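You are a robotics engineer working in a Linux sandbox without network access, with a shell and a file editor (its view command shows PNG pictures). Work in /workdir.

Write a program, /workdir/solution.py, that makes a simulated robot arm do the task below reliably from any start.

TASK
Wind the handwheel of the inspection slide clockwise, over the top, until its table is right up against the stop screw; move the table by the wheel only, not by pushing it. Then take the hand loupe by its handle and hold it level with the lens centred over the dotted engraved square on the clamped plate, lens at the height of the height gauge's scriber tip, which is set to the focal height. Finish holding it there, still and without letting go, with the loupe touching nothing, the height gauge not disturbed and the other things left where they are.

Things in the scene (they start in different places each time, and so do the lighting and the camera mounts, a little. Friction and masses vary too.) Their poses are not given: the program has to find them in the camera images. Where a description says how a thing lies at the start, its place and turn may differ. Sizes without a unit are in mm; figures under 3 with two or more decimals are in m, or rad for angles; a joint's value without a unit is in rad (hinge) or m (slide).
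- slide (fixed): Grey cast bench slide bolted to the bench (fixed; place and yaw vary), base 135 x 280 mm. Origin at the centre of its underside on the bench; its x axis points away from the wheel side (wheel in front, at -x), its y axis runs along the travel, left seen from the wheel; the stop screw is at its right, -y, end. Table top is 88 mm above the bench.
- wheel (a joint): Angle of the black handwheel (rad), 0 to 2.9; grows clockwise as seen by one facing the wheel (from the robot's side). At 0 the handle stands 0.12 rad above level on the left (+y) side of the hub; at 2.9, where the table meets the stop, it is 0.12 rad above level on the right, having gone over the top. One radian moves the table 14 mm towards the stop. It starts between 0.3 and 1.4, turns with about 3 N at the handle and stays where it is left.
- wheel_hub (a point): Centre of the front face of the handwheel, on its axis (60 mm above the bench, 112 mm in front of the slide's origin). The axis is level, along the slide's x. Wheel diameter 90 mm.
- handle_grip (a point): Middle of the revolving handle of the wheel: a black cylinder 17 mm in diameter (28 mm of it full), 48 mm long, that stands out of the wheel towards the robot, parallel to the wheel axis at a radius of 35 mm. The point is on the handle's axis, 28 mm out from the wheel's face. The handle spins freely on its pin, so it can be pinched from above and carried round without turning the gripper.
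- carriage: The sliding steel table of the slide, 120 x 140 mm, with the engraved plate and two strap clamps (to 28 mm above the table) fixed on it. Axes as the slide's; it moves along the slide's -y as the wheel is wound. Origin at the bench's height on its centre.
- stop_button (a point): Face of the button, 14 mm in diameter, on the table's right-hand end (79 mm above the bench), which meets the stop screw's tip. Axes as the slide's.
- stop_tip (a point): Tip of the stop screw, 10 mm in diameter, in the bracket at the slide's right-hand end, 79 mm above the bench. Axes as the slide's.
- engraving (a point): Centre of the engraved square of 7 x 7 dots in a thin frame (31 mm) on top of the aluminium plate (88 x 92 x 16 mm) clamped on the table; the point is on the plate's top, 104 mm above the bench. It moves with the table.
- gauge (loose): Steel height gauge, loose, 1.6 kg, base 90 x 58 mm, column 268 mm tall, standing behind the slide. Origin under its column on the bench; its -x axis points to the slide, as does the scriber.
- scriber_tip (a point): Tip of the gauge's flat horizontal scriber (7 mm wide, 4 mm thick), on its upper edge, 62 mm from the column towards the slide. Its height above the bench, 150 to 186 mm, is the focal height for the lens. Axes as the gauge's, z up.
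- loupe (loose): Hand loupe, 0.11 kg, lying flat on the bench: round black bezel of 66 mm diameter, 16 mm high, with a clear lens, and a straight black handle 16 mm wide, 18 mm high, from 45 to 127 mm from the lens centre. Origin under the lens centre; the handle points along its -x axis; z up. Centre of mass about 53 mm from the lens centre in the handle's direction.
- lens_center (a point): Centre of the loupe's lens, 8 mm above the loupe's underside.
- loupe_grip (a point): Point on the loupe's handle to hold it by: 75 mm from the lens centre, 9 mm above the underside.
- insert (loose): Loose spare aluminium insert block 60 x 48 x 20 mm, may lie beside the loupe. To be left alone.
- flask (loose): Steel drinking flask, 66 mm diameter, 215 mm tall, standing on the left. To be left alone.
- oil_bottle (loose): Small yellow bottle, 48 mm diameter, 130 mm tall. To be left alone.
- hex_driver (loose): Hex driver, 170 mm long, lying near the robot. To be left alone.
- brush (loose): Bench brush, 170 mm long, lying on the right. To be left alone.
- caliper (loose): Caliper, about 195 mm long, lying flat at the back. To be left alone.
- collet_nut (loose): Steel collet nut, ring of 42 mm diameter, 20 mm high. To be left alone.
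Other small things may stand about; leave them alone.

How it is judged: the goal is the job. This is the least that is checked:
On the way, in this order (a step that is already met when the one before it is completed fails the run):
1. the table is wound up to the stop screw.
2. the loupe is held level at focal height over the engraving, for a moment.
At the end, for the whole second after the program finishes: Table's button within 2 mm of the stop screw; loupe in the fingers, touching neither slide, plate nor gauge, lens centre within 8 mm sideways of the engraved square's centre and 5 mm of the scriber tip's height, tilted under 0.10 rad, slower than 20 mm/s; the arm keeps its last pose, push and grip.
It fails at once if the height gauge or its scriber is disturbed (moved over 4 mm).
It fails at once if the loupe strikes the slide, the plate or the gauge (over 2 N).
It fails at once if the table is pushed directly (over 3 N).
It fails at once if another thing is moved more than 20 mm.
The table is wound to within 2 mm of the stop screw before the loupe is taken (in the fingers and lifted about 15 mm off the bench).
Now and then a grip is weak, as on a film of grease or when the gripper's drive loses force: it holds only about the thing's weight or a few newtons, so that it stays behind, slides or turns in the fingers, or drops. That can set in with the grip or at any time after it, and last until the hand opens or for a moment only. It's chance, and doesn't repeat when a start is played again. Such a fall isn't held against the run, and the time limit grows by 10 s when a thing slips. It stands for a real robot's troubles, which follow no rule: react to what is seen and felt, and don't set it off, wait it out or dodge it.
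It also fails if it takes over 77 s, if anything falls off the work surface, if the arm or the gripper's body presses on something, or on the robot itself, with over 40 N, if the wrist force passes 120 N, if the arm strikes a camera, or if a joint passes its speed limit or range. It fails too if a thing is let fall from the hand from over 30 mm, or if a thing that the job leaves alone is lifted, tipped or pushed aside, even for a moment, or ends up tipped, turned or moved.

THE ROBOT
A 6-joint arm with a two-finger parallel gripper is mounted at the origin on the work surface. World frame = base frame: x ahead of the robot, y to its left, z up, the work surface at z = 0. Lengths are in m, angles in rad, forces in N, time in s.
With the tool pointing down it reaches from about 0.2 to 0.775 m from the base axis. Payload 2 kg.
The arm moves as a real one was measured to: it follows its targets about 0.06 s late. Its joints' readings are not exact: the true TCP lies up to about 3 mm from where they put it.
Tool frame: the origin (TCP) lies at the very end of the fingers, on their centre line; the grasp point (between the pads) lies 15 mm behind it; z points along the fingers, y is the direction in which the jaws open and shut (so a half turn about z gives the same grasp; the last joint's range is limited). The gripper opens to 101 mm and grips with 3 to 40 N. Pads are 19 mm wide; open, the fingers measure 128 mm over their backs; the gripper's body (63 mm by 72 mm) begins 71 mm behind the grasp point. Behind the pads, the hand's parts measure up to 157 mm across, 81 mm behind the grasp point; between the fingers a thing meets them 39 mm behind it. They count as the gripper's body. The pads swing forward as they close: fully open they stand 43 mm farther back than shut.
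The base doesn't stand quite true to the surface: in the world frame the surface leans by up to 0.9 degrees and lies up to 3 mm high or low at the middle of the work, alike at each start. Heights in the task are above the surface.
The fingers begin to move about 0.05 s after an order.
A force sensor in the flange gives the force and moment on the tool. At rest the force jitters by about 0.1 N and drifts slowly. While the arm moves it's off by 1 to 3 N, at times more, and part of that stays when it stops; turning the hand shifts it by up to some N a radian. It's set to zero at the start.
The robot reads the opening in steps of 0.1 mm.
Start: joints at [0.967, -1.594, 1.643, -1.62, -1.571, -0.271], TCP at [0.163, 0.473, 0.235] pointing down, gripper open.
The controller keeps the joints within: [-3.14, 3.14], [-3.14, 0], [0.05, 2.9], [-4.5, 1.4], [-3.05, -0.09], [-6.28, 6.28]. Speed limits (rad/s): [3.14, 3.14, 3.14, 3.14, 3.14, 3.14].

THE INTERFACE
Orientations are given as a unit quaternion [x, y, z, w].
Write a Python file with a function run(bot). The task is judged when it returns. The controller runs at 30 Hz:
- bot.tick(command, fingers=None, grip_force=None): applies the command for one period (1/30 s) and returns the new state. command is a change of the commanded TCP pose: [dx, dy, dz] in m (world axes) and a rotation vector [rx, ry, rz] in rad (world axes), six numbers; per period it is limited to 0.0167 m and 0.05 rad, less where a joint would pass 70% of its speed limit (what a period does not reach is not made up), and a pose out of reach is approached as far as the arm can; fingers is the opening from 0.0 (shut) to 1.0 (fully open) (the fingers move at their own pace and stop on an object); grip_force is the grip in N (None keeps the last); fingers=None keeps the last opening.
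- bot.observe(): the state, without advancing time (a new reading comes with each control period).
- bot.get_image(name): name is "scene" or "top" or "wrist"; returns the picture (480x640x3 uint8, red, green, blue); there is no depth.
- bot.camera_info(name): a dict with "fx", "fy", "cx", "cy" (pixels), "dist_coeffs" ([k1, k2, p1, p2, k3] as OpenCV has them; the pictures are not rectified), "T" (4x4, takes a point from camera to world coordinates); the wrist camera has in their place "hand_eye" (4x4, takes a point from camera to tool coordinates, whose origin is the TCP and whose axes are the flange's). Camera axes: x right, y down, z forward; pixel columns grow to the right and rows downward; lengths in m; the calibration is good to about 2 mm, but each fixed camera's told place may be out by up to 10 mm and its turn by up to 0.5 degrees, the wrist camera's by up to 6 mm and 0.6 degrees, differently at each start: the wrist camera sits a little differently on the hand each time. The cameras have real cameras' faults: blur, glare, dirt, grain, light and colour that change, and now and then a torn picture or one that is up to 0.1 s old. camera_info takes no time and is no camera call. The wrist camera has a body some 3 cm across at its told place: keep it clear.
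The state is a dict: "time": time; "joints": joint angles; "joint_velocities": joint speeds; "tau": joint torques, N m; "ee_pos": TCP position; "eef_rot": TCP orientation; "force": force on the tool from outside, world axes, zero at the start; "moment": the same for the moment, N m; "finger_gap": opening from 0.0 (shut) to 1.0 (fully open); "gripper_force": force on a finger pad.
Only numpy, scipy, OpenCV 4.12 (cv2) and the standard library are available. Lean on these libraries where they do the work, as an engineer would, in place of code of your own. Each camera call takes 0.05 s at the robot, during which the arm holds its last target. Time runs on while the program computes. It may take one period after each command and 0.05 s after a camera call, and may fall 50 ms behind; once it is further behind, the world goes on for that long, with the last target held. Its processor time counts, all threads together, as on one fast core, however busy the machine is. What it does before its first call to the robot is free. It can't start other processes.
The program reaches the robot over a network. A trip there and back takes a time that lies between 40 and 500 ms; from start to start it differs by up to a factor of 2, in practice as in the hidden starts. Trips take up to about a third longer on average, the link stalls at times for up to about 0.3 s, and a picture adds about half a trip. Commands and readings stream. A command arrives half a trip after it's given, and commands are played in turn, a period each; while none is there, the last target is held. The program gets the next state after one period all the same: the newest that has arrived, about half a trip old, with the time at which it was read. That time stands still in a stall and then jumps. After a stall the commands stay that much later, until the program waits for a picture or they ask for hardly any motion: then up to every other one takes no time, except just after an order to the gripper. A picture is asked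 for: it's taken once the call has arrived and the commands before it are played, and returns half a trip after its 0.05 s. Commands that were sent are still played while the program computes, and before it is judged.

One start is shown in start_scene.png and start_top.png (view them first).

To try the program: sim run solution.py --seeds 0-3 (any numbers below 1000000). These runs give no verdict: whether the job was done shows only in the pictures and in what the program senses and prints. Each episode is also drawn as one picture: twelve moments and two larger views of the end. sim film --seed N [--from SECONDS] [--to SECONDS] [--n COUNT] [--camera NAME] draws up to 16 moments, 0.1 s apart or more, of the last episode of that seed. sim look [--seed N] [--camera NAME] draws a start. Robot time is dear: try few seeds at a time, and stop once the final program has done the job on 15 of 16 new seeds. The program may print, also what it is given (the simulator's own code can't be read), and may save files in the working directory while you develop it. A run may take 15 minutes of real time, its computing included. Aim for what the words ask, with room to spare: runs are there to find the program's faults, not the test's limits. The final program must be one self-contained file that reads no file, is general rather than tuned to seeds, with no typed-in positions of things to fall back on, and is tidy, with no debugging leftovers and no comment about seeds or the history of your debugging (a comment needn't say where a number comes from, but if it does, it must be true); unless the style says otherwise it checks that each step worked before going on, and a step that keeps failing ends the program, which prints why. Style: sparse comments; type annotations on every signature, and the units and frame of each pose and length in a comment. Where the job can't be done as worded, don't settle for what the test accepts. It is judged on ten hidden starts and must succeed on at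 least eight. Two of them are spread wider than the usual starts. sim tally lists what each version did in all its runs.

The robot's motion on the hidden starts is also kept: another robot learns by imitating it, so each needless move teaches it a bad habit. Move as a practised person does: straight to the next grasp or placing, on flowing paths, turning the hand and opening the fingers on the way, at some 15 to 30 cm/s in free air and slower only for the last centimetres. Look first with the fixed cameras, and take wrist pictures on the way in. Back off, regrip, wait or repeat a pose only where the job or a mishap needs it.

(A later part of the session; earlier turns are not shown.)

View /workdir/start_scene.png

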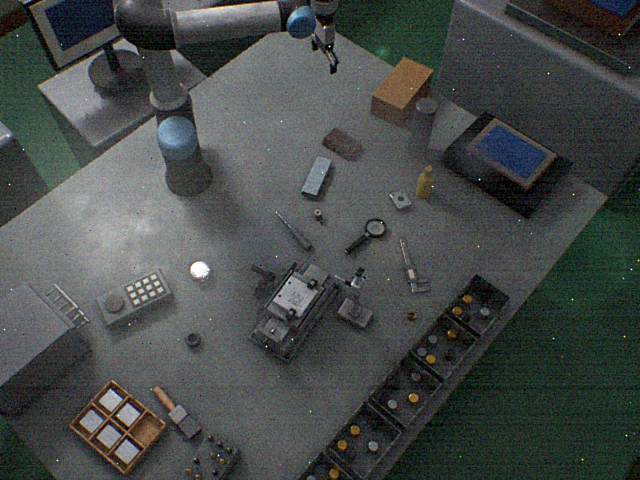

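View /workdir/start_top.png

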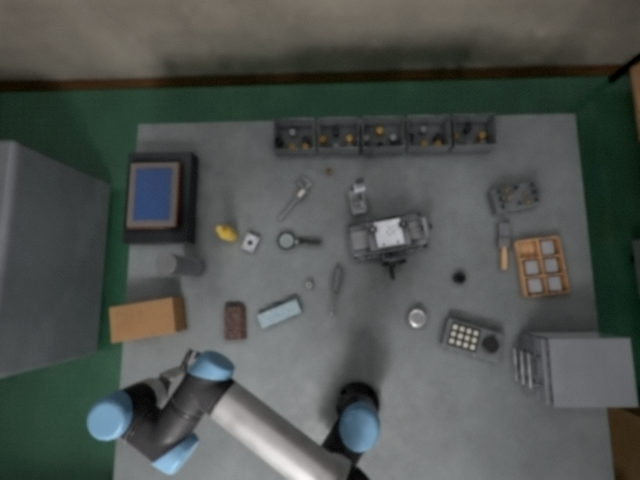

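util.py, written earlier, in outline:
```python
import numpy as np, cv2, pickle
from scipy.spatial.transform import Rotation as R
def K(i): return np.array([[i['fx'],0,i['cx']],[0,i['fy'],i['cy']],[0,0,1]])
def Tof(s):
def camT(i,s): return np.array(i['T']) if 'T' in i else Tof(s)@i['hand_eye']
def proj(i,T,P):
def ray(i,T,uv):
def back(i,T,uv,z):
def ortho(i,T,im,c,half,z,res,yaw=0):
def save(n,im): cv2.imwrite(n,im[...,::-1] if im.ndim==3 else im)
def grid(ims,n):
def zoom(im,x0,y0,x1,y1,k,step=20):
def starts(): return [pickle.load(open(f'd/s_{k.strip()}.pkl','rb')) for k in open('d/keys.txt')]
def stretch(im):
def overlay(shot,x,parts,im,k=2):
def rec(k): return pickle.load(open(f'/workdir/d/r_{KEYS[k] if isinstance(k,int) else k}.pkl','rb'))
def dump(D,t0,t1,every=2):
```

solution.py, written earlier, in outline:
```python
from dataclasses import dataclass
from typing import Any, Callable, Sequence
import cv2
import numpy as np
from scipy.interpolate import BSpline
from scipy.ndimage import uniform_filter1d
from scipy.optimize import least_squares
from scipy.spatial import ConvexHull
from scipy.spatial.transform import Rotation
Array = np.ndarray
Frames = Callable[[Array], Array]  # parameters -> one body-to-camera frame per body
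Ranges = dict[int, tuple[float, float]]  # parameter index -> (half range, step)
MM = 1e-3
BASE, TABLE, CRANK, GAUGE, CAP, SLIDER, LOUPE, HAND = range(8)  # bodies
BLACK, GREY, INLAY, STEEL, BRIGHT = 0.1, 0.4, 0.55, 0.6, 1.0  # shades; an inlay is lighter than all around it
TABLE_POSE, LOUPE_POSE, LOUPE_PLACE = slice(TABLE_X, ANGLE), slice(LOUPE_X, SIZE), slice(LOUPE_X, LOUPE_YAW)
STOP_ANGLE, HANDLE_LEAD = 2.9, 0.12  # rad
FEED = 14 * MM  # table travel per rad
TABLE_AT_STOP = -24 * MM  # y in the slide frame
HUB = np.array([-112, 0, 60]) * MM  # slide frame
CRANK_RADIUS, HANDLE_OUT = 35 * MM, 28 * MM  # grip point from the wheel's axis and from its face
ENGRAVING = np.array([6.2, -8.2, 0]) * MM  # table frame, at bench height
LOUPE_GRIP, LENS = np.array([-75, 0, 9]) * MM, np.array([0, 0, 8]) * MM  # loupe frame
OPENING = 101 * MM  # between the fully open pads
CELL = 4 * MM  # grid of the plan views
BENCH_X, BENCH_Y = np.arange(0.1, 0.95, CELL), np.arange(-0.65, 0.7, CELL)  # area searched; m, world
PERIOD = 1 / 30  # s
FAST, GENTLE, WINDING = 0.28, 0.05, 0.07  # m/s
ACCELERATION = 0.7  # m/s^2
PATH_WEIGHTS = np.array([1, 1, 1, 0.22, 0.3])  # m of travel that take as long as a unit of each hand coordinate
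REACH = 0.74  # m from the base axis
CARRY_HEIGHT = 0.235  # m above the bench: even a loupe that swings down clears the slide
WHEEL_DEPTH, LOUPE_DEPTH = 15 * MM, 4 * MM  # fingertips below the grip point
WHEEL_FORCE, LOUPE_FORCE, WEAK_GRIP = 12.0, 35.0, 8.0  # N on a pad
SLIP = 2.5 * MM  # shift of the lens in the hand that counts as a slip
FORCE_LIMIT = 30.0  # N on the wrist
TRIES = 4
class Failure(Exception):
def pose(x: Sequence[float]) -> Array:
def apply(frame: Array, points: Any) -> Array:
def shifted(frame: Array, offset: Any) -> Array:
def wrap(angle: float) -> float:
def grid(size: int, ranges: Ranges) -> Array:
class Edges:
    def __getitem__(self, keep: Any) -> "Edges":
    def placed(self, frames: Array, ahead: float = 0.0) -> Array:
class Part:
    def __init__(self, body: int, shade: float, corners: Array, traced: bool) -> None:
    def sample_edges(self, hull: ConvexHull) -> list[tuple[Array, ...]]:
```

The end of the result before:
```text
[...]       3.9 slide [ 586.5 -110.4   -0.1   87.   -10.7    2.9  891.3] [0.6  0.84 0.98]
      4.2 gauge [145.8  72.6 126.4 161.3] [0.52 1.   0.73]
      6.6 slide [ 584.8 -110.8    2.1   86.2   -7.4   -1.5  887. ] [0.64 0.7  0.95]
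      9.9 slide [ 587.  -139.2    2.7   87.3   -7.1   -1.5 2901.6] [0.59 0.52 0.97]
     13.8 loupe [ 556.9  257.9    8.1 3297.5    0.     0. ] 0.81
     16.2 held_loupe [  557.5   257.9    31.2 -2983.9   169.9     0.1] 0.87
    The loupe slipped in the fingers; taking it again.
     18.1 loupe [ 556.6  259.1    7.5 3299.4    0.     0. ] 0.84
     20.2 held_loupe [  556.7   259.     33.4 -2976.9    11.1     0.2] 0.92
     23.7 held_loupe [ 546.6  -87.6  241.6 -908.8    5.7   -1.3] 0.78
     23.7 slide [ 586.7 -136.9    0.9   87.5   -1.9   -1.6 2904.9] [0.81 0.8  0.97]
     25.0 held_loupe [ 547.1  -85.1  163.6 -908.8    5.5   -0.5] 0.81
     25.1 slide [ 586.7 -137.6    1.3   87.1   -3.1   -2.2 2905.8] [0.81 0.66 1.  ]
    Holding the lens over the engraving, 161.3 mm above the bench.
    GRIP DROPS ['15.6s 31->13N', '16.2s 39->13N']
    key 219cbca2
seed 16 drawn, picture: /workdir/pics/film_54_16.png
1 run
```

```bash
cd /workdir; sim film --seed 13 --from 13.9 --to 16.9 --n 8 --camera top; sed -n '/^# -* motion/,$p' solution.py; awk 'length>120' solution.py; wc -l solution.py; python3 - <<'E'
import ast,re
s=open('/workdir/solution.py').read();t=ast.parse(s)
for n in ast.walk(t):
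    if isinstance(n,ast.FunctionDef):
        if n.returns is None or any(a.annotation is None for a in n.args.args+n.args.kwonlyargs if a.arg!='self'): print('unannotated',n.name)
        if len(re.findall(r'\b'+n.name+r'\b',s))<2: print('unused',n.name)
for w in set(re.findall(r'\b[A-Z][A-Z_]{2,}\b',s)):
    if len(re.findall(r'\b'+w+r'\b',s))<2: print('once',w)
E
python3 -c "
from util import *
D=rec(13)
for cam in ('top','scene'):
  ims=[im for n,im,s in D['im'] if n==cam];i=D['info'][cam];T=np.array(i['T'])
  for name,P in (('bottle',(.591,.514,.06)),('fixed tray',(.72,.66,.06))):
    u,v=proj(i,T,P).astype(int);f=lambda im:np.float32(cv2.GaussianBlur(cv2.medianBlur(im,3),(0,0),1).astype(float)[v-20:v+20,u-20:u+20]@[.5,.5,-1])
    print(cam,name,[cv2.findTransformECC(f(ims[0]),f(b),np.eye(2,3,dtype=np.float32),cv2.MOTION_TRANSLATION)[1][:,2].round(2) for b in ims[2:]])
"
```

```text
picture: /workdir/pics/part_0_13.png
# ---------------------------------------------------------------- motion
# A hand pose is the TCP's x, y, z (m) and the yaw and pitch (rad) of the tool's x axis, in the world frame.
# At zero pitch the fingers point straight down. The wrist camera sits on the side of the tool's x axis.


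def raised(hand: Array, height: float) -> Array:
    return hand + (0, 0, height, 0, 0)


def at_height(hand: Array, z: float) -> Array:
    return raised(hand, z - hand[2])


def curve(points: Sequence[Array]) -> Array:
    """Dense path from the first hand pose to the last that rounds the corners at the others."""
    degree = min(2, len(points) - 1)
    knots = np.r_[np.zeros(degree), np.linspace(0, 1, len(points) - degree + 1), np.ones(degree)]
    return BSpline(knots, np.array(points), degree)(np.linspace(0, 1, 400))


def paced(path: Array, speed: float, end_speed: float) -> Array:
    """One hand pose of the path per period, starting and ending smoothly; speeds in m/s."""
    lengths = np.linalg.norm(np.diff(path, axis=0) * PATH_WEIGHTS, axis=1) + 1e-12
    gone = np.cumsum(lengths) - lengths / 2
    left = np.cumsum(lengths[::-1])[::-1] - lengths / 2
    speeds = np.minimum(np.sqrt(2 * ACCELERATION * np.minimum(gone, left)), np.minimum(speed, end_speed + 3 * left))
    times = np.r_[0, np.cumsum(lengths / speeds)]
    ticks = np.arange(-2, times[-1] / PERIOD + 3) * PERIOD
    hands = np.array([np.interp(ticks, times, column) for column in path.T]).T
    return uniform_filter1d(hands, 5, axis=0, mode="nearest")[1:]


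class Arm:
    """Streams hand poses and finger orders to the robot."""

    def __init__(self, bot: Any) -> None:
        self.bot, self.state = bot, bot.observe()
        tool = self.tool()
        self.hand = np.r_[tool[:3, 3], np.arctan2(tool[1, 0], tool[0, 0]), 0]  # the commanded hand pose
        self.fingers, self.force = OPENING, 20.0  # ordered gap (m) and grip (N)

    def tool(self) -> Array:
        """Measured tool frame (m, world)."""
        out = pose(self.state["ee_pos"])
        out[:3, :3] = Rotation.from_quat(self.state["eef_rot"]).as_matrix()
        return out

    def gap(self) -> float:
        """Distance between the pads (m)."""
        return self.state["finger_gap"] * OPENING

    def holding(self) -> bool:
        return self.gap() > 8 * MM

    def near_yaw(self, yaw: float) -> float:
        """The same heading (rad, world), reached by the shortest turn that the last joint allows."""
        yaw = self.hand[3] + wrap(yaw - self.hand[3])
        return yaw if abs(yaw) < 4.8 else wrap(yaw)

    def step(self, hand: Array) -> None:
        turn = Rotation.from_matrix(pose(hand)[:3, :3] @ pose(self.hand)[:3, :3].T).as_rotvec()
        self.state = self.bot.tick(np.r_[hand[:3] - self.hand[:3], turn], self.fingers / OPENING, self.force)
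        self.hand = hand

    def wait(self, seconds: float) -> None:
        for _ in range(round(seconds / PERIOD)):
            self.step(self.hand)

    def follow(self, path: Array, speed: float, end_speed: float, least_grip: float = -np.inf) -> bool:
        """Runs along a path of hand poses; False if stopped by a hard contact, or by a grip lost or too weak (N)."""
        hands, calm, slack = paced(path, speed, end_speed), np.array(self.state["force"]), 0.0
        for index, hand in enumerate(hands):
            self.step(hand)
            if np.linalg.norm(self.state["force"] - calm) > FORCE_LIMIT:
                return False
            slack = slack + PERIOD if self.state["gripper_force"] < least_grip else 0
            if slack > 0.15 or (self.fingers == 0 and not self.holding()):
                self.brake(hands[index:])
                return False
        return True

    def brake(self, hands: Array) -> None:
        """Slows to a stop along the hand poses that were still to come."""
        for progress in np.cumsum(np.linspace(0.9, 0.1, 9)):
            self.step(np.array([np.interp(progress, np.arange(len(hands)), column) for column in hands.T]))

    def move(self, *hands: Array, end_speed: float = FAST, least_grip: float = -np.inf) -> bool:
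        return self.follow(curve([self.hand, *hands]), FAST, end_speed, least_grip)

    def travel(self, *hands: Array) -> None:
        """Moves through what should be free air."""
        if not self.move(*hands):
            raise Failure("the hand met something on its way")

    def grip(self, width: float, force: float) -> bool:
        """Closes the fingers with `force` (N); True if they stop on something `width` (m) wide."""
        self.fingers, self.force = 0.0, force
        for _ in range(round(1.5 / PERIOD)):
            before = self.gap()
            self.step(self.hand)
            if abs(self.gap() - before) < 0.2 * MM and self.state["gripper_force"] > 2:
                break
        return abs(self.gap() - width) < 3 * MM

    def release(self, gap: float) -> None:
        """Opens the fingers to `gap` (m)."""
        self.fingers = gap
        self.wait(0.2)

    def picture(self, name: str) -> Array:
        image = self.bot.get_image(name)
        self.state = self.bot.observe()
        return image


# ---------------------------------------------------------------- the job


@dataclass(frozen=True)
class Hold:
    """How the loupe sits in the fingers."""

    lens: Array  # m from the TCP; x as the tool's, z up the fingers
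    droop: float  # rad turned down
    sag: float  # m slid down


FRESH_HOLD = Hold(LENS - LOUPE_GRIP + (0, 0, LOUPE_DEPTH), 0.0, 0.0)


class Job:
    def __init__(self, bot: Any) -> None:
        self.arm = Arm(bot)
        self.start = self.arm.hand.copy()
        self.cameras = {name: bot.camera_info(name) for name in ("top", "scene", "wrist")}
        self.hand_eye = np.array(self.cameras["wrist"]["hand_eye"])  # camera to tool, m
        self.x = np.zeros(SIZE)  # the scene vector
        self.x[ANGLE] = 0.85  # rad, middle of the range in which the wheel starts
        self.unconfirmed: list[Array] = []  # places (m, rad; world) where only the fixed cameras saw the loupe
        self.hold = FRESH_HOLD

    def body(self, index: int) -> Array:
        return body_frames(self.x)[index]

    def fixed_views(self) -> list[View]:
        return [View(self.arm.picture(name), self.cameras[name], np.array(self.cameras[name]["T"]))
                for name in ("top", "scene")]

    def shot(self) -> Shot:
        """A wrist picture, taken once the arm is at rest."""
        arm = self.arm
        arm.wait(0.13)
        image = arm.picture("wrist")
        arm.hand = np.r_[arm.state["ee_pos"], arm.hand[3:]]
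        return Shot(image, self.cameras["wrist"], arm.tool(), self.hand_eye, arm.state["finger_gap"])

    def spot_slide(self, views: list[View]) -> bool:
        bodies = body_frames(np.eye(SIZE)[ANGLE] * self.x[ANGLE])
        (x, y, yaw), score = find_on_bench(views, SLIDE_PARTS, bodies, 0.085, (46, 42), np.arange(-0.8, 0.81, 0.08))
        self.x[TABLE_POSE] = x, y, 0, yaw, 0, 0
        return score > 0.3

    def spot_loupe(self, views: list[View], least_score: float) -> bool:
        middle = 0.047  # m from the lens to the middle of the loupe's length
        bodies = np.tile(pose([middle]), (HAND + 1, 1, 1))
        place, score = find_on_bench(views, LOUPE_PARTS, bodies, 0.012, (23, 23), np.arange(36) * np.pi / 18,
                                     self.unconfirmed)
        if score < least_score:
            return False
        self.unconfirmed.append(place)
        x, y, yaw = place
        self.x[LOUPE_POSE] = *apply(pose([x, y, 0, yaw]), LOUPE_GRIP + (middle, 0, 0)), yaw, 0, 0
        return True

    def survey(self) -> None:
        """Finds the slide and the loupe with the fixed cameras and calibrates the wrist camera."""
        for _ in range(TRIES):
            views = self.fixed_views()
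            if self.spot_slide(views) and self.spot_loupe(views, 0.45):
                break
        else:
            raise Failure("the fixed cameras do not show the slide and the loupe")
        for _ in range(TRIES):
            self.hand_eye, matched = calibrate_wrist(self.arm.picture("wrist"), self.cameras["wrist"])
            if matched > 0.55:
                return
        raise Failure("the wrist camera does not show the fingers")

    def measure(self) -> None:
        """Takes in the slide and the scriber's height from the slide's left, on the way to the wheel."""
        for x, y in ((0.05, 0.05), (0.08, 0.09), (0.07, 0.0), (0.03, 0.12)):  # TCP; m, slide frame
            hand = np.r_[apply(self.body(BASE), (x, y, 0.29)), self.x[TABLE_YAW] + np.pi / 2, 0]
            hand[:2] *= min(1, REACH / np.hypot(*hand[:2]))
            self.arm.travel(hand)
            for _ in range(2):
                shot = self.shot()
                scene, matched = shot.slide(self.x, 0.024)
                if matched[TABLE] > 0.55:
                    self.x, matched = shot.gauge(scene)
                    if min(matched[CAP], matched[SLIDER]) > 0.45 and 0.146 < self.x[FOCUS] < 0.19:
                        return
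        raise Failure("cannot measure the slide and the scriber's height")

    def see_slide(self, after_winding: bool) -> None:
        for _ in range(TRIES):
            shot = self.shot()
            scene, matched = shot.wheel(self.x) if after_winding else shot.slide(self.x, 6 * MM)
            if matched[TABLE] > 0.3 and matched[BASE] > 0.3:
                self.x = scene
                return
        raise Failure("the wrist camera does not show the slide")

    def at_handle(self, angle: float) -> Array:
        """Hand pose that pinches the wheel's handle at a wheel angle (rad)."""
        return np.r_[apply(self.body(BASE), handle_point(angle) - (0, 0, WHEEL_DEPTH)), self.x[TABLE_YAW], 0]

    def wind(self) -> None:
        """Carries the handle over the top to the stop, and checks the table's place."""
        arm, gap, way_out = self.arm, 40 * MM, []
        for _ in range(TRIES):
            arm.fingers = gap
            arm.travel(*way_out, raised(self.at_handle(self.x[ANGLE]), 0.06))
            self.see_slide(after_winding=False)
            grasp = self.at_handle(self.x[ANGLE])
            if arm.move(raised(grasp, 0.03), grasp, end_speed=GENTLE) and arm.grip(17 * MM, WHEEL_FORCE):
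                angles = np.linspace(self.x[ANGLE], STOP_ANGLE + 0.025, 100)  # a little past, to seat the table
                arm.follow(np.array([self.at_handle(angle) for angle in angles]), WINDING, 0.02)
            arm.release(gap)
            self.see_slide(after_winding=True)
            if FEED * (STOP_ANGLE - self.x[ANGLE]) < 0.7 * MM:
                return
            print(f"The wheel stands at {self.x[ANGLE]:.2f} rad; taking the handle again.")
            way_out = [at_height(arm.hand, self.at_handle(np.pi / 2)[2] + 0.07)]
        raise Failure("the table does not reach the stop screw")

    def at_loupe(self) -> Array:
        """Hand pose that grips the lying loupe with its lens under the wrist camera."""
        return np.r_[self.x[LOUPE_PLACE] - (0, 0, LOUPE_DEPTH), self.arm.near_yaw(self.x[LOUPE_YAW]), 0]

    def reach_loupe(self) -> bool:
        """Goes over the loupe and places it exactly; False if it is not there."""
        arm, hover = self.arm, raised(self.at_loupe(), 0.08)
        if np.linalg.norm((hover - arm.hand) * PATH_WEIGHTS) > 0.12:
            height = max(0.17, arm.hand[2])  # m, over the slide and the bottle
            arm.travel(at_height(arm.hand, height), at_height(hover, height), hover)
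        else:
            arm.travel(at_height(arm.hand, hover[2]), hover)
        for _ in range(2):
            scene, matched = self.shot().loupe(self.x)
            if matched[LOUPE] > 0.45:
                self.x, self.unconfirmed = scene, []
                return True
        return False

    def find_loupe_again(self) -> None:
        """Looks with the fixed cameras, moving the arm out of their way if need be."""
        arm = self.arm
        print("The loupe is not where it was; looking for it.")
        if not self.spot_loupe(self.fixed_views(), 0.62):
            arm.travel(at_height(arm.hand, 0.3), np.r_[self.start[:2], 0.3, arm.hand[3], 0])
            if not self.spot_loupe(self.fixed_views(), 0.5):
                raise Failure("the loupe is nowhere on the bench")

    def lens_in_hand(self) -> Array:
        """The lens centre from the TCP (m; x as the tool's, z up the fingers)."""
        return apply(np.linalg.inv(pose(self.arm.hand)) @ self.body(LOUPE), LENS)

    def see_held_loupe(self, shot: Shot) -> float:
        """Fits the loupe in the hand; returns how far (m) its lens is from where it was held, inf if unseen."""
        hand = self.arm.hand
        self.x[LOUPE_POSE] = *apply(pose(hand), (0, 0, LOUPE_DEPTH)), *hand[3:], 0
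        scene, matched = shot.held_loupe(self.x)
        if matched[LOUPE] < 0.4 or not self.arm.holding():
            return np.inf
        sag, self.x = self.x[LOUPE_Z] - scene[LOUPE_Z], scene
        shift = float(np.linalg.norm(self.lens_in_hand() - self.hold.lens))
        if shift > SLIP:
            self.hold = Hold(self.lens_in_hand(), scene[LOUPE_PITCH] - hand[4], sag)
        return shift

    def lift(self) -> bool:
        """Lifts the gripped loupe off the bench; True if it comes along without drooping."""
        self.hold = FRESH_HOLD
        if not self.arm.move(raised(self.arm.hand, 0.025)):
            return False
        return any(np.isfinite(self.see_held_loupe(self.shot())) for _ in range(2)) and self.hold.droop < 0.1

    def at_focus(self, yaw: float) -> Array:
        """Hand pose at a yaw (rad) that holds the lens level over the engraving at focal height."""
        pitch = self.arm.hand[4]
        if abs(pitch + self.hold.droop) > 0.035:
            pitch = -self.hold.droop
        target = apply(self.body(TABLE), ENGRAVING + (0, 0, self.x[FOCUS]))  # m, world
        return np.r_[target - apply(pose([0, 0, 0, yaw, pitch]), self.lens_in_hand()), yaw, pitch]

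    def lane(self, start: Array, end: Array) -> list[Array]:
        """Hand poses at carrying height between two others, wide of the gauge."""
        base, middle = self.body(BASE), (start + end) / 2
        x, y, _ = apply(np.linalg.inv(base), middle[:3])  # m, slide frame
        middle[:3] = apply(base, (min(x, -0.075), y, CARRY_HEIGHT))
        return [at_height(start, middle[2]), middle, at_height(end, middle[2])]

    def present(self) -> bool:
        """Carries the loupe to the focal point; False if it has to be taken again."""
        arm = self.arm
        heading = wrap(arm.hand[3] - self.x[TABLE_YAW])
        yaw = arm.hand[3] - heading + np.clip(heading, -1, 1)  # keeps the hand on the side away from the gauge
        if np.hypot(*self.at_focus(yaw)[:2]) > REACH:
            yaw = arm.hand[3] - heading
        if not arm.move(*self.lane(arm.hand, self.at_focus(yaw)), least_grip=WEAK_GRIP):
            return False
        slipping = False
        for _ in range(3 * TRIES):
            shot = self.shot()
            gap, slipped = arm.gap(), self.see_held_loupe(shot) > SLIP
            if (slipped and slipping) or abs(self.hold.droop) > 0.5 or self.hold.sag > 7 * MM or not arm.holding():
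                return False
            slipping = slipped
            if slipping:  # if it now sits firm, the wrist can level it
                continue
            scene, matched = shot.slide(self.x, 6 * MM, LOUPE_OUTLINE)
            if matched[TABLE] < 0.35:
                continue
            self.x = scene
            goal = self.at_focus(yaw)
            error = goal - arm.hand
            if np.hypot(*error[:2]) < 3 * MM and abs(error[2]) < 2 * MM and error[4] == 0:
                arm.wait(PERIOD)
                if abs(arm.gap() - gap) < 0.25 * MM:
                    return True
            elif not arm.move(goal, end_speed=GENTLE, least_grip=WEAK_GRIP):
                return False
        raise Failure("cannot settle the lens over the engraving")

    def put_down(self, grasp: Array) -> None:
        """Rocks a loupe that has turned in the fingers flat onto the bench, back to the hand pose `grasp`."""
        arm, rocking = self.arm, []
        if np.linalg.norm((arm.hand - grasp)[:3]) > 0.04:
            above = raised(grasp, 0.145)
            if not arm.move(*self.lane(arm.hand, above), above):
                return
            seen = np.isfinite(self.see_held_loupe(self.shot()))  # a hanging loupe is edge-on to the camera
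            steepest = np.clip(self.hold.droop + 0.3, 0.3, 1.5) if seen else 1.5
            rim = 0.108  # m from the grip point to the far side of the bezel
            ahead = np.array([np.cos(grasp[3]), np.sin(grasp[3]), 0, 0, 0])
            rocking = [raised(grasp + rim * (1 - np.cos(pitch)) * ahead, (rim + 0.01) * np.sin(pitch))
                       for pitch in np.linspace(steepest, 0, 8)[:-1]]
        arm.force = WEAK_GRIP  # light enough for the bench to turn the loupe
        arm.follow(curve([arm.hand, *rocking, raised(grasp, max(self.hold.sag, 0) + MM)]), 0.12, 0.03)

    def hold_loupe(self) -> None:
        arm = self.arm
        arm.fingers = gap = 30 * MM
        for _ in range(TRIES + 1):
            if not self.reach_loupe():
                self.find_loupe_again()
                continue
            lying, grasp = self.x[LOUPE_POSE].copy(), self.at_loupe()
            if arm.move(raised(grasp, 0.04), grasp, end_speed=GENTLE) and arm.grip(15 * MM, LOUPE_FORCE):
                if self.lift() and self.present():
                    return
                print("The loupe slipped in the fingers; taking it again.")
                if arm.holding():
                    self.put_down(grasp)
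            arm.release(gap)
            self.x[LOUPE_POSE] = lying
            if np.linalg.norm((arm.hand - grasp)[:3]) > 0.06:
                self.find_loupe_again()
        raise Failure("cannot take and hold the loupe")


def run(bot: Any) -> None:
    job = Job(bot)
    try:
        job.survey()
        job.measure()
        job.wind()
        job.hold_loupe()
    except Failure as failure:
        print(f"Stopped: {failure}.")
    else:
        print(f"Holding the lens over the engraving, {job.x[FOCUS] / MM:.1f} mm above the bench.")
885 solution.py
unused __getitem__
once INTER_AREA
once BORDER_REPLICATE
once ZYX
once TM_CCOEFF_NORMED
top bottle [array([-0.14, -0.15], dtype=float32)]
top fixed tray [array([ 0.04, -0.06], dtype=float32)]
scene bottle [array([0.29, 0.15], dtype=float32)]
scene fixed tray [array([ 0.01, -0.  ], dtype=float32)]
```

```bash
cd /workdir; python3 - <<'E'
t=open('solution.py').read()
a='''            if np.linalg.norm(self.state["force"] - calm) > FORCE_LIMIT:
'''
b='''            force = self.state["force"]
            if np.linalg.norm(force - calm) > FORCE_LIMIT and np.linalg.norm(force) > np.linalg.norm(calm):
'''
assert a in t; open('solution.py','w').write(t.replace(a,b))
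E
cat > t8.py <<'E'
from util import *
import solution as S,glob
Ds=starts()+[pickle.load(open(f,'rb')) for f in glob.glob('d/r_*.pkl') if f[4:12] not in KEYS]
for D in Ds:
    vs=[S.View(im,D['info'][n],np.array(D['info'][n]['T'])) for n,im,s in D['im'][:2]];o=[]
    for parts,B,h,half,yaws in ((S.SLIDE_PARTS,S.body_frames(np.eye(17)[6]*.85),.085,(46,42),np.arange(-.8,.81,.08)),(S.LOUPE_PARTS,np.tile(S.pose([.047]),(8,1,1)),.012,(23,23),np.arange(36)*np.pi/18)):
        p,s=S.find_on_bench(vs,parts,B,h,half,yaws);p2,s2=S.find_on_bench(vs,parts,B,h,half,yaws,[p]);o+=[s,s2,np.hypot(*(p-p2)[:2])]
    print(np.round(o,2),round(S.calibrate_wrist(D['im'][2][1],D['info']['wrist'])[1],2))
E
python3 t8.py
```

```text
[0.41 0.29 0.03 0.75 0.61 0.08] 0.96
[0.43 0.3  0.03 0.67 0.53 0.33] 0.78
[0.56 0.3  0.03 0.8  0.57 0.08] 0.95
[0.64 0.35 0.03 0.83 0.57 0.08] 0.96
[0.64 0.37 0.03 0.84 0.5  0.08] 0.96
[0.56 0.33 0.03 0.73 0.51 0.08] 0.88
[0.56 0.33 0.03 0.74 0.56 0.4 ] 0.96
[0.57 0.31 0.03 0.8  0.64 0.08] 0.96
[0.53 0.29 0.03 0.73 0.58 0.08] 0.96
[0.54 0.32 0.03 0.79 0.58 0.09] 0.92
[0.59 0.35 0.03 0.74 0.55 0.08] 0.96
[0.57 0.28 0.03 0.84 0.59 0.08] 0.96
[0.53 0.32 0.03 0.68 0.53 0.18] 0.87
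[0.5  0.3  0.03 0.7  0.53 0.43] 0.96
[0.6  0.34 0.03 0.81 0.62 0.08] 0.96
[0.46 0.28 0.03 0.72 0.61 0.08] 0.85
[0.6  0.37 0.03 0.6  0.46 0.22] 0.87
[0.57 0.3  0.03 0.81 0.61 0.08] 0.95
[0.51 0.32 0.03 0.77 0.55 0.08] 0.96
[0.49 0.29 0.03 0.74 0.51 0.09] 0.94
[0.45 0.27 0.03 0.73 0.59 0.08] 0.96
[0.5  0.29 0.03 0.75 0.63 0.09] 0.9
[0.39 0.33 0.03 0.76 0.51 0.08] 0.95
[0.51 0.33 0.03 0.8  0.52 0.24] 0.96
[0.49 0.29 0.03 0.8  0.52 0.26] 0.9
[0.54 0.35 0.03 0.85 0.58 0.08] 0.95
[0.56 0.34 0.03 0.66 0.49 0.18] 0.94
[0.47 0.26 0.03 0.7  0.5  0.09] 0.96
```

```bash
cd /workdir; md5sum solution.py; cat > ends.py <<'E'
import cv2,re,sys,numpy as np
from util import grid
o=[]
for s,f in re.findall(r'seed (\d+) drawn, picture: (\S+)',open(sys.argv[1]).read()):
    im=cv2.imread(f)[675:1125];a=np.hstack([im[:,:600],im[:,680:1130]]);a=cv2.resize(a,None,fx=.9,fy=.9,interpolation=cv2.INTER_AREA);cv2.putText(a,s,(10,50),0,1,(0,0,255),2);o.append(a)
cv2.imwrite('m.png',grid(o,2))
E
sim run solution.py --seeds 2000-2007 > f1.log; grep -v "printed:\|drawn" f1.log | sed 's/peaks (forces.*limit)//'; python3 ends.py f1.log
```

View /workdir/m.png

```text
31c1d2018ece0efceb72eebfc5110469  solution.py
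seed 2000: ran (23.76 s, 1.12 s of it while the program computed)
  : {'wrist_N': 14.63, 'joint_speed': 0.41}
    Holding the lens over the engraving, 168.9 mm above the bench.
seed 2001: ran (19.86 s, 1.05 s of it while the program computed)
  : {'wrist_N': 24.25, 'joint_speed': 0.3}
    Holding the lens over the engraving, 151.5 mm above the bench.
seed 2002: ran (19.71 s, 1.06 s of it while the program computed)
  : {'wrist_N': 19.01, 'joint_speed': 0.44}
    Holding the lens over the engraving, 182.0 mm above the bench.
seed 2003: ran (21.79 s, 1.18 s of it while the program computed)
  : {'wrist_N': 14.4, 'joint_speed': 0.28}
    Holding the lens over the engraving, 172.9 mm above the bench.
seed 2004: ran (22.42 s, 1.06 s of it while the program computed)
  : {'wrist_N': 20.22, 'joint_speed': 0.44}
    Holding the lens over the engraving, 162.2 mm above the bench.
seed 2005: ran (22.29 s, 0.96 s of it while the program computed)
  : {'wrist_N': 12.48, 'joint_speed': 0.28}
    Holding the lens over the engraving, 149.1 mm above the bench.
seed 2006: ran (22.57 s, 0.95 s of it while the program computed)
  : {'wrist_N': 14.96, 'joint_speed': 0.37}
    Holding the lens over the engraving, 184.1 mm above the bench.
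seed 2007: ran (20.73 s, 1.11 s of it while the program computed)
  : {'wrist_N': 16.73, 'joint_speed': 0.3}
    Holding the lens over the engraving, 152.0 mm above the bench.
8 run
```

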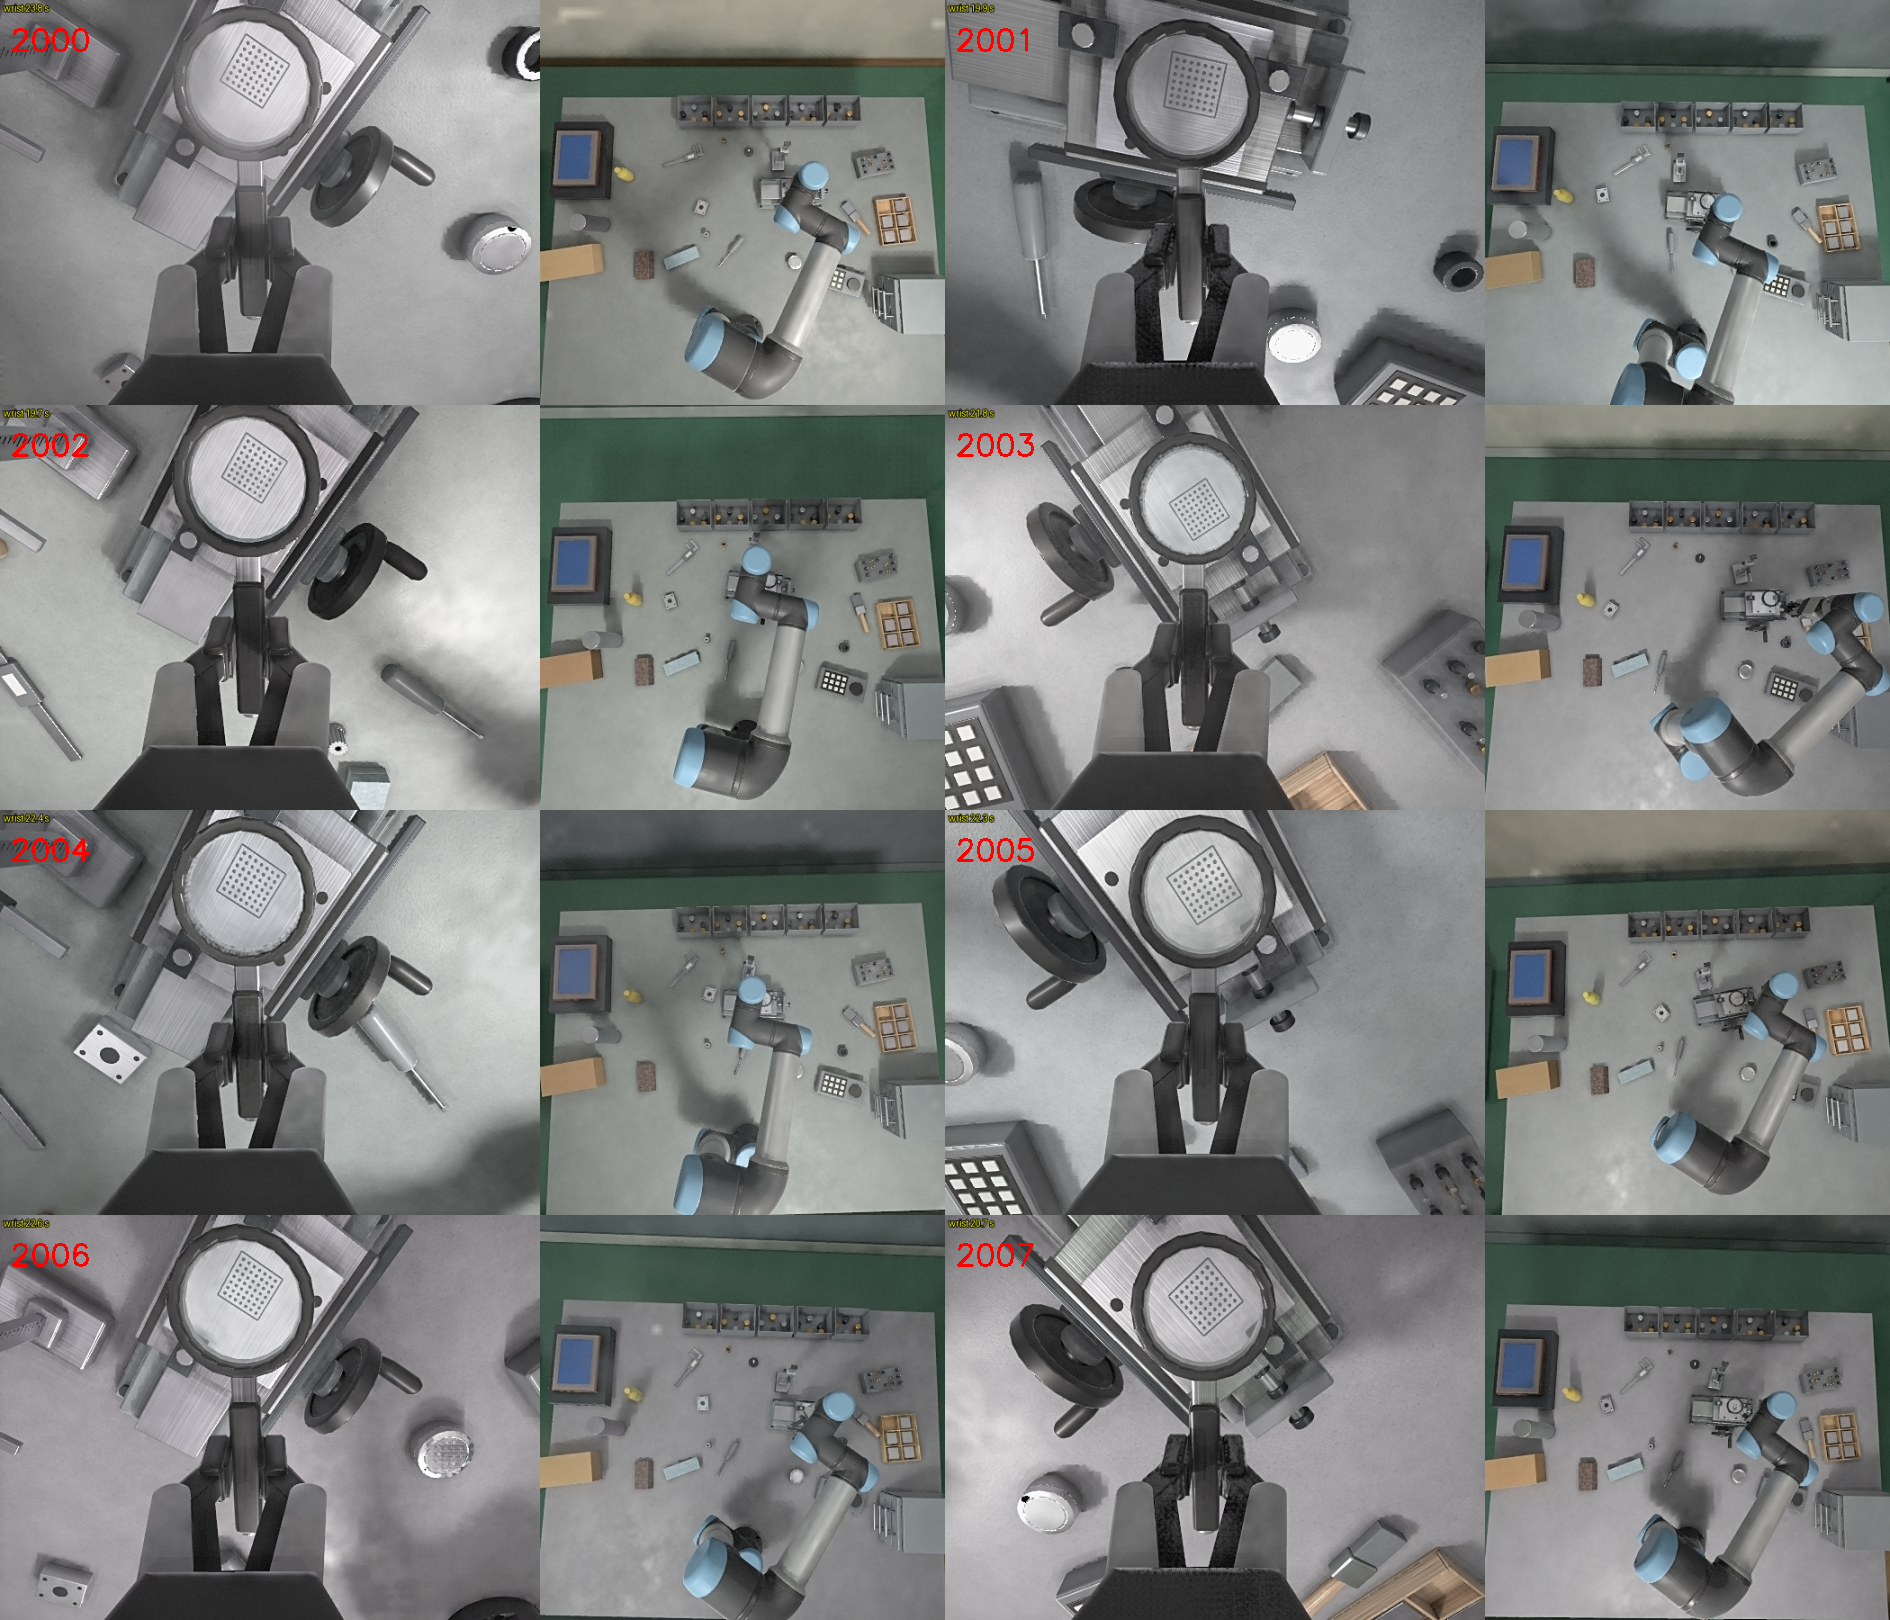

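```bash
cd /workdir; sim run solution.py --seeds 2008-2015 > f2.log; grep -v "printed:\|drawn" f2.log | sed 's/peaks (forces.*limit)//'; python3 ends.py f2.log
```

View /workdir/m.png

```text
seed 2008: ran (22.66 s, 1.02 s of it while the program computed)
  : {'wrist_N': 15.91, 'joint_speed': 0.3}
    Holding the lens over the engraving, 151.9 mm above the bench.
seed 2009: ran (21.52 s, 1.01 s of it while the program computed)
  : {'wrist_N': 19.97, 'joint_speed': 0.29}
    Holding the lens over the engraving, 175.3 mm above the bench.
seed 2010: ran (20.73 s, 0.95 s of it while the program computed)
  : {'wrist_N': 18.98, 'joint_speed': 0.3}
    Holding the lens over the engraving, 156.3 mm above the bench.
seed 2011: ran (22.52 s, 1.12 s of it while the program computed)
  : {'wrist_N': 14.41, 'joint_speed': 0.43}
    Holding the lens over the engraving, 177.2 mm above the bench.
seed 2012: ran (27.41 s, 1.14 s of it while the program computed)
  : {'wrist_N': 17.87, 'joint_speed': 0.28}
    The loupe slipped in the fingers; taking it again.
    Holding the lens over the engraving, 169.7 mm above the bench.
seed 2013: ran (24.1 s, 1.06 s of it while the program computed)
  : {'wrist_N': 10.04, 'joint_speed': 0.27}
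    Holding the lens over the engraving, 175.5 mm above the bench.
seed 2014: ran (22.06 s, 1.04 s of it while the program computed)
  : {'wrist_N': 16.68, 'joint_speed': 0.39}
    Holding the lens over the engraving, 181.1 mm above the bench.
seed 2015: ran (23.79 s, 1.04 s of it while the program computed)
  : {'wrist_N': 14.79, 'joint_speed': 0.29}
    Holding the lens over the engraving, 164.5 mm above the bench.
8 run
```

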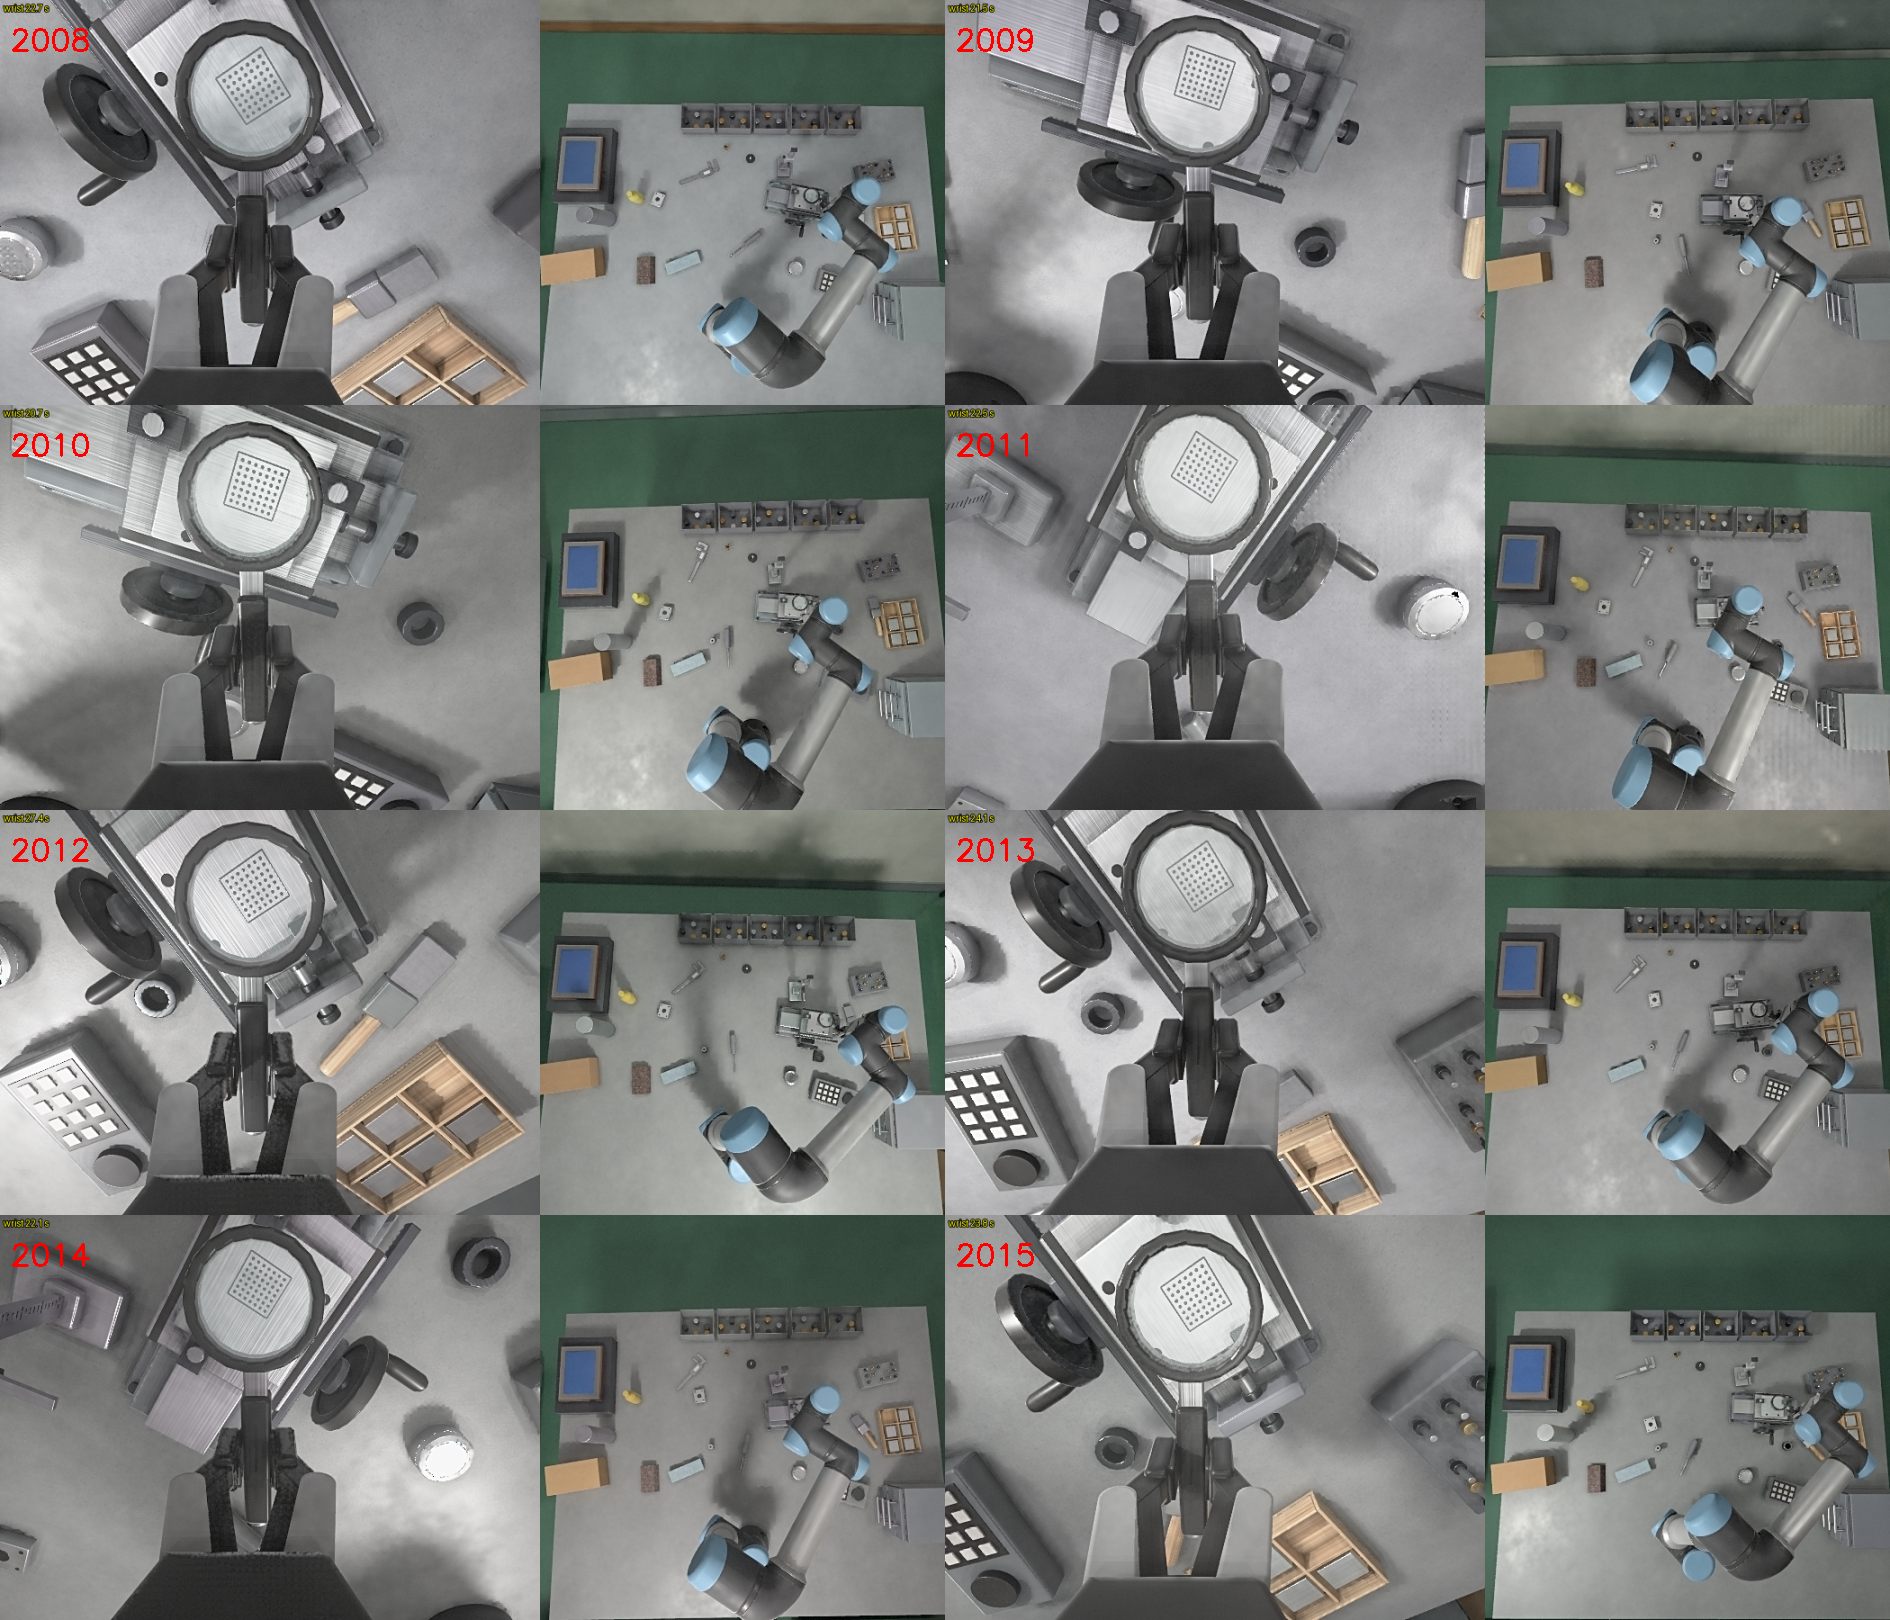

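```bash
cd /workdir; mkdir -p scratch; for f in *.py *.log m*.png d; do [ $f != solution.py ] && mv $f scratch/; done; md5sum solution.py; grep -n "open(\|^import\|^from" solution.py; ls; sim tally | tail -8
```

```text
31c1d2018ece0efceb72eebfc5110469  solution.py
6:from dataclasses import dataclass
7:from typing import Any, Callable, Sequence
9:import cv2
10:import numpy as np
11:from scipy.interpolate import BSpline
12:from scipy.ndimage import uniform_filter1d
13:from scipy.optimize import least_squares
14:from scipy.spatial import ConvexHull
15:from scipy.spatial.transform import Rotation
pics
scratch
solution.py
start_scene.png
start_top.png
version 7, dev.py: 15 runs, on seeds 2-4,6-8,16,100-107; peak wrist force 22 N, highest fall 0 mm, largest shift of a thing to be left alone 0 mm
version 8, fa.py: 1 runs, on seeds 10; peak wrist force 13 N, highest fall 74 mm, largest shift of a thing to be left alone 0 mm
version 9, fb.py: 2 runs, on seeds 11; peak wrist force 67 N, highest fall 3 mm, largest shift of a thing to be left alone 0 mm
version 10, fc.py: 2 runs, on seeds 13; peak wrist force 16 N, highest fall 155 mm, largest shift of a thing to be left alone 1 mm
version 11, fd.py: 1 runs, on seeds 14; peak wrist force 15 N, highest fall 0 mm, largest shift of a thing to be left alone 0 mm
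version 12, fa.py: 1 runs, on seeds 10; peak wrist force 22 N, highest fall 0 mm, largest shift of a thing to be left alone 0 mm
version 13, fa.py: 1 runs, on seeds 15; peak wrist force 18 N, highest fall 0 mm, largest shift of a thing to be left alone 0 mm
version 14, solution.py as it stands: 16 runs, on seeds 2000-2015; peak wrist force 24 N, highest fall 0 mm, largest shift of a thing to be left alone 0 mm
```

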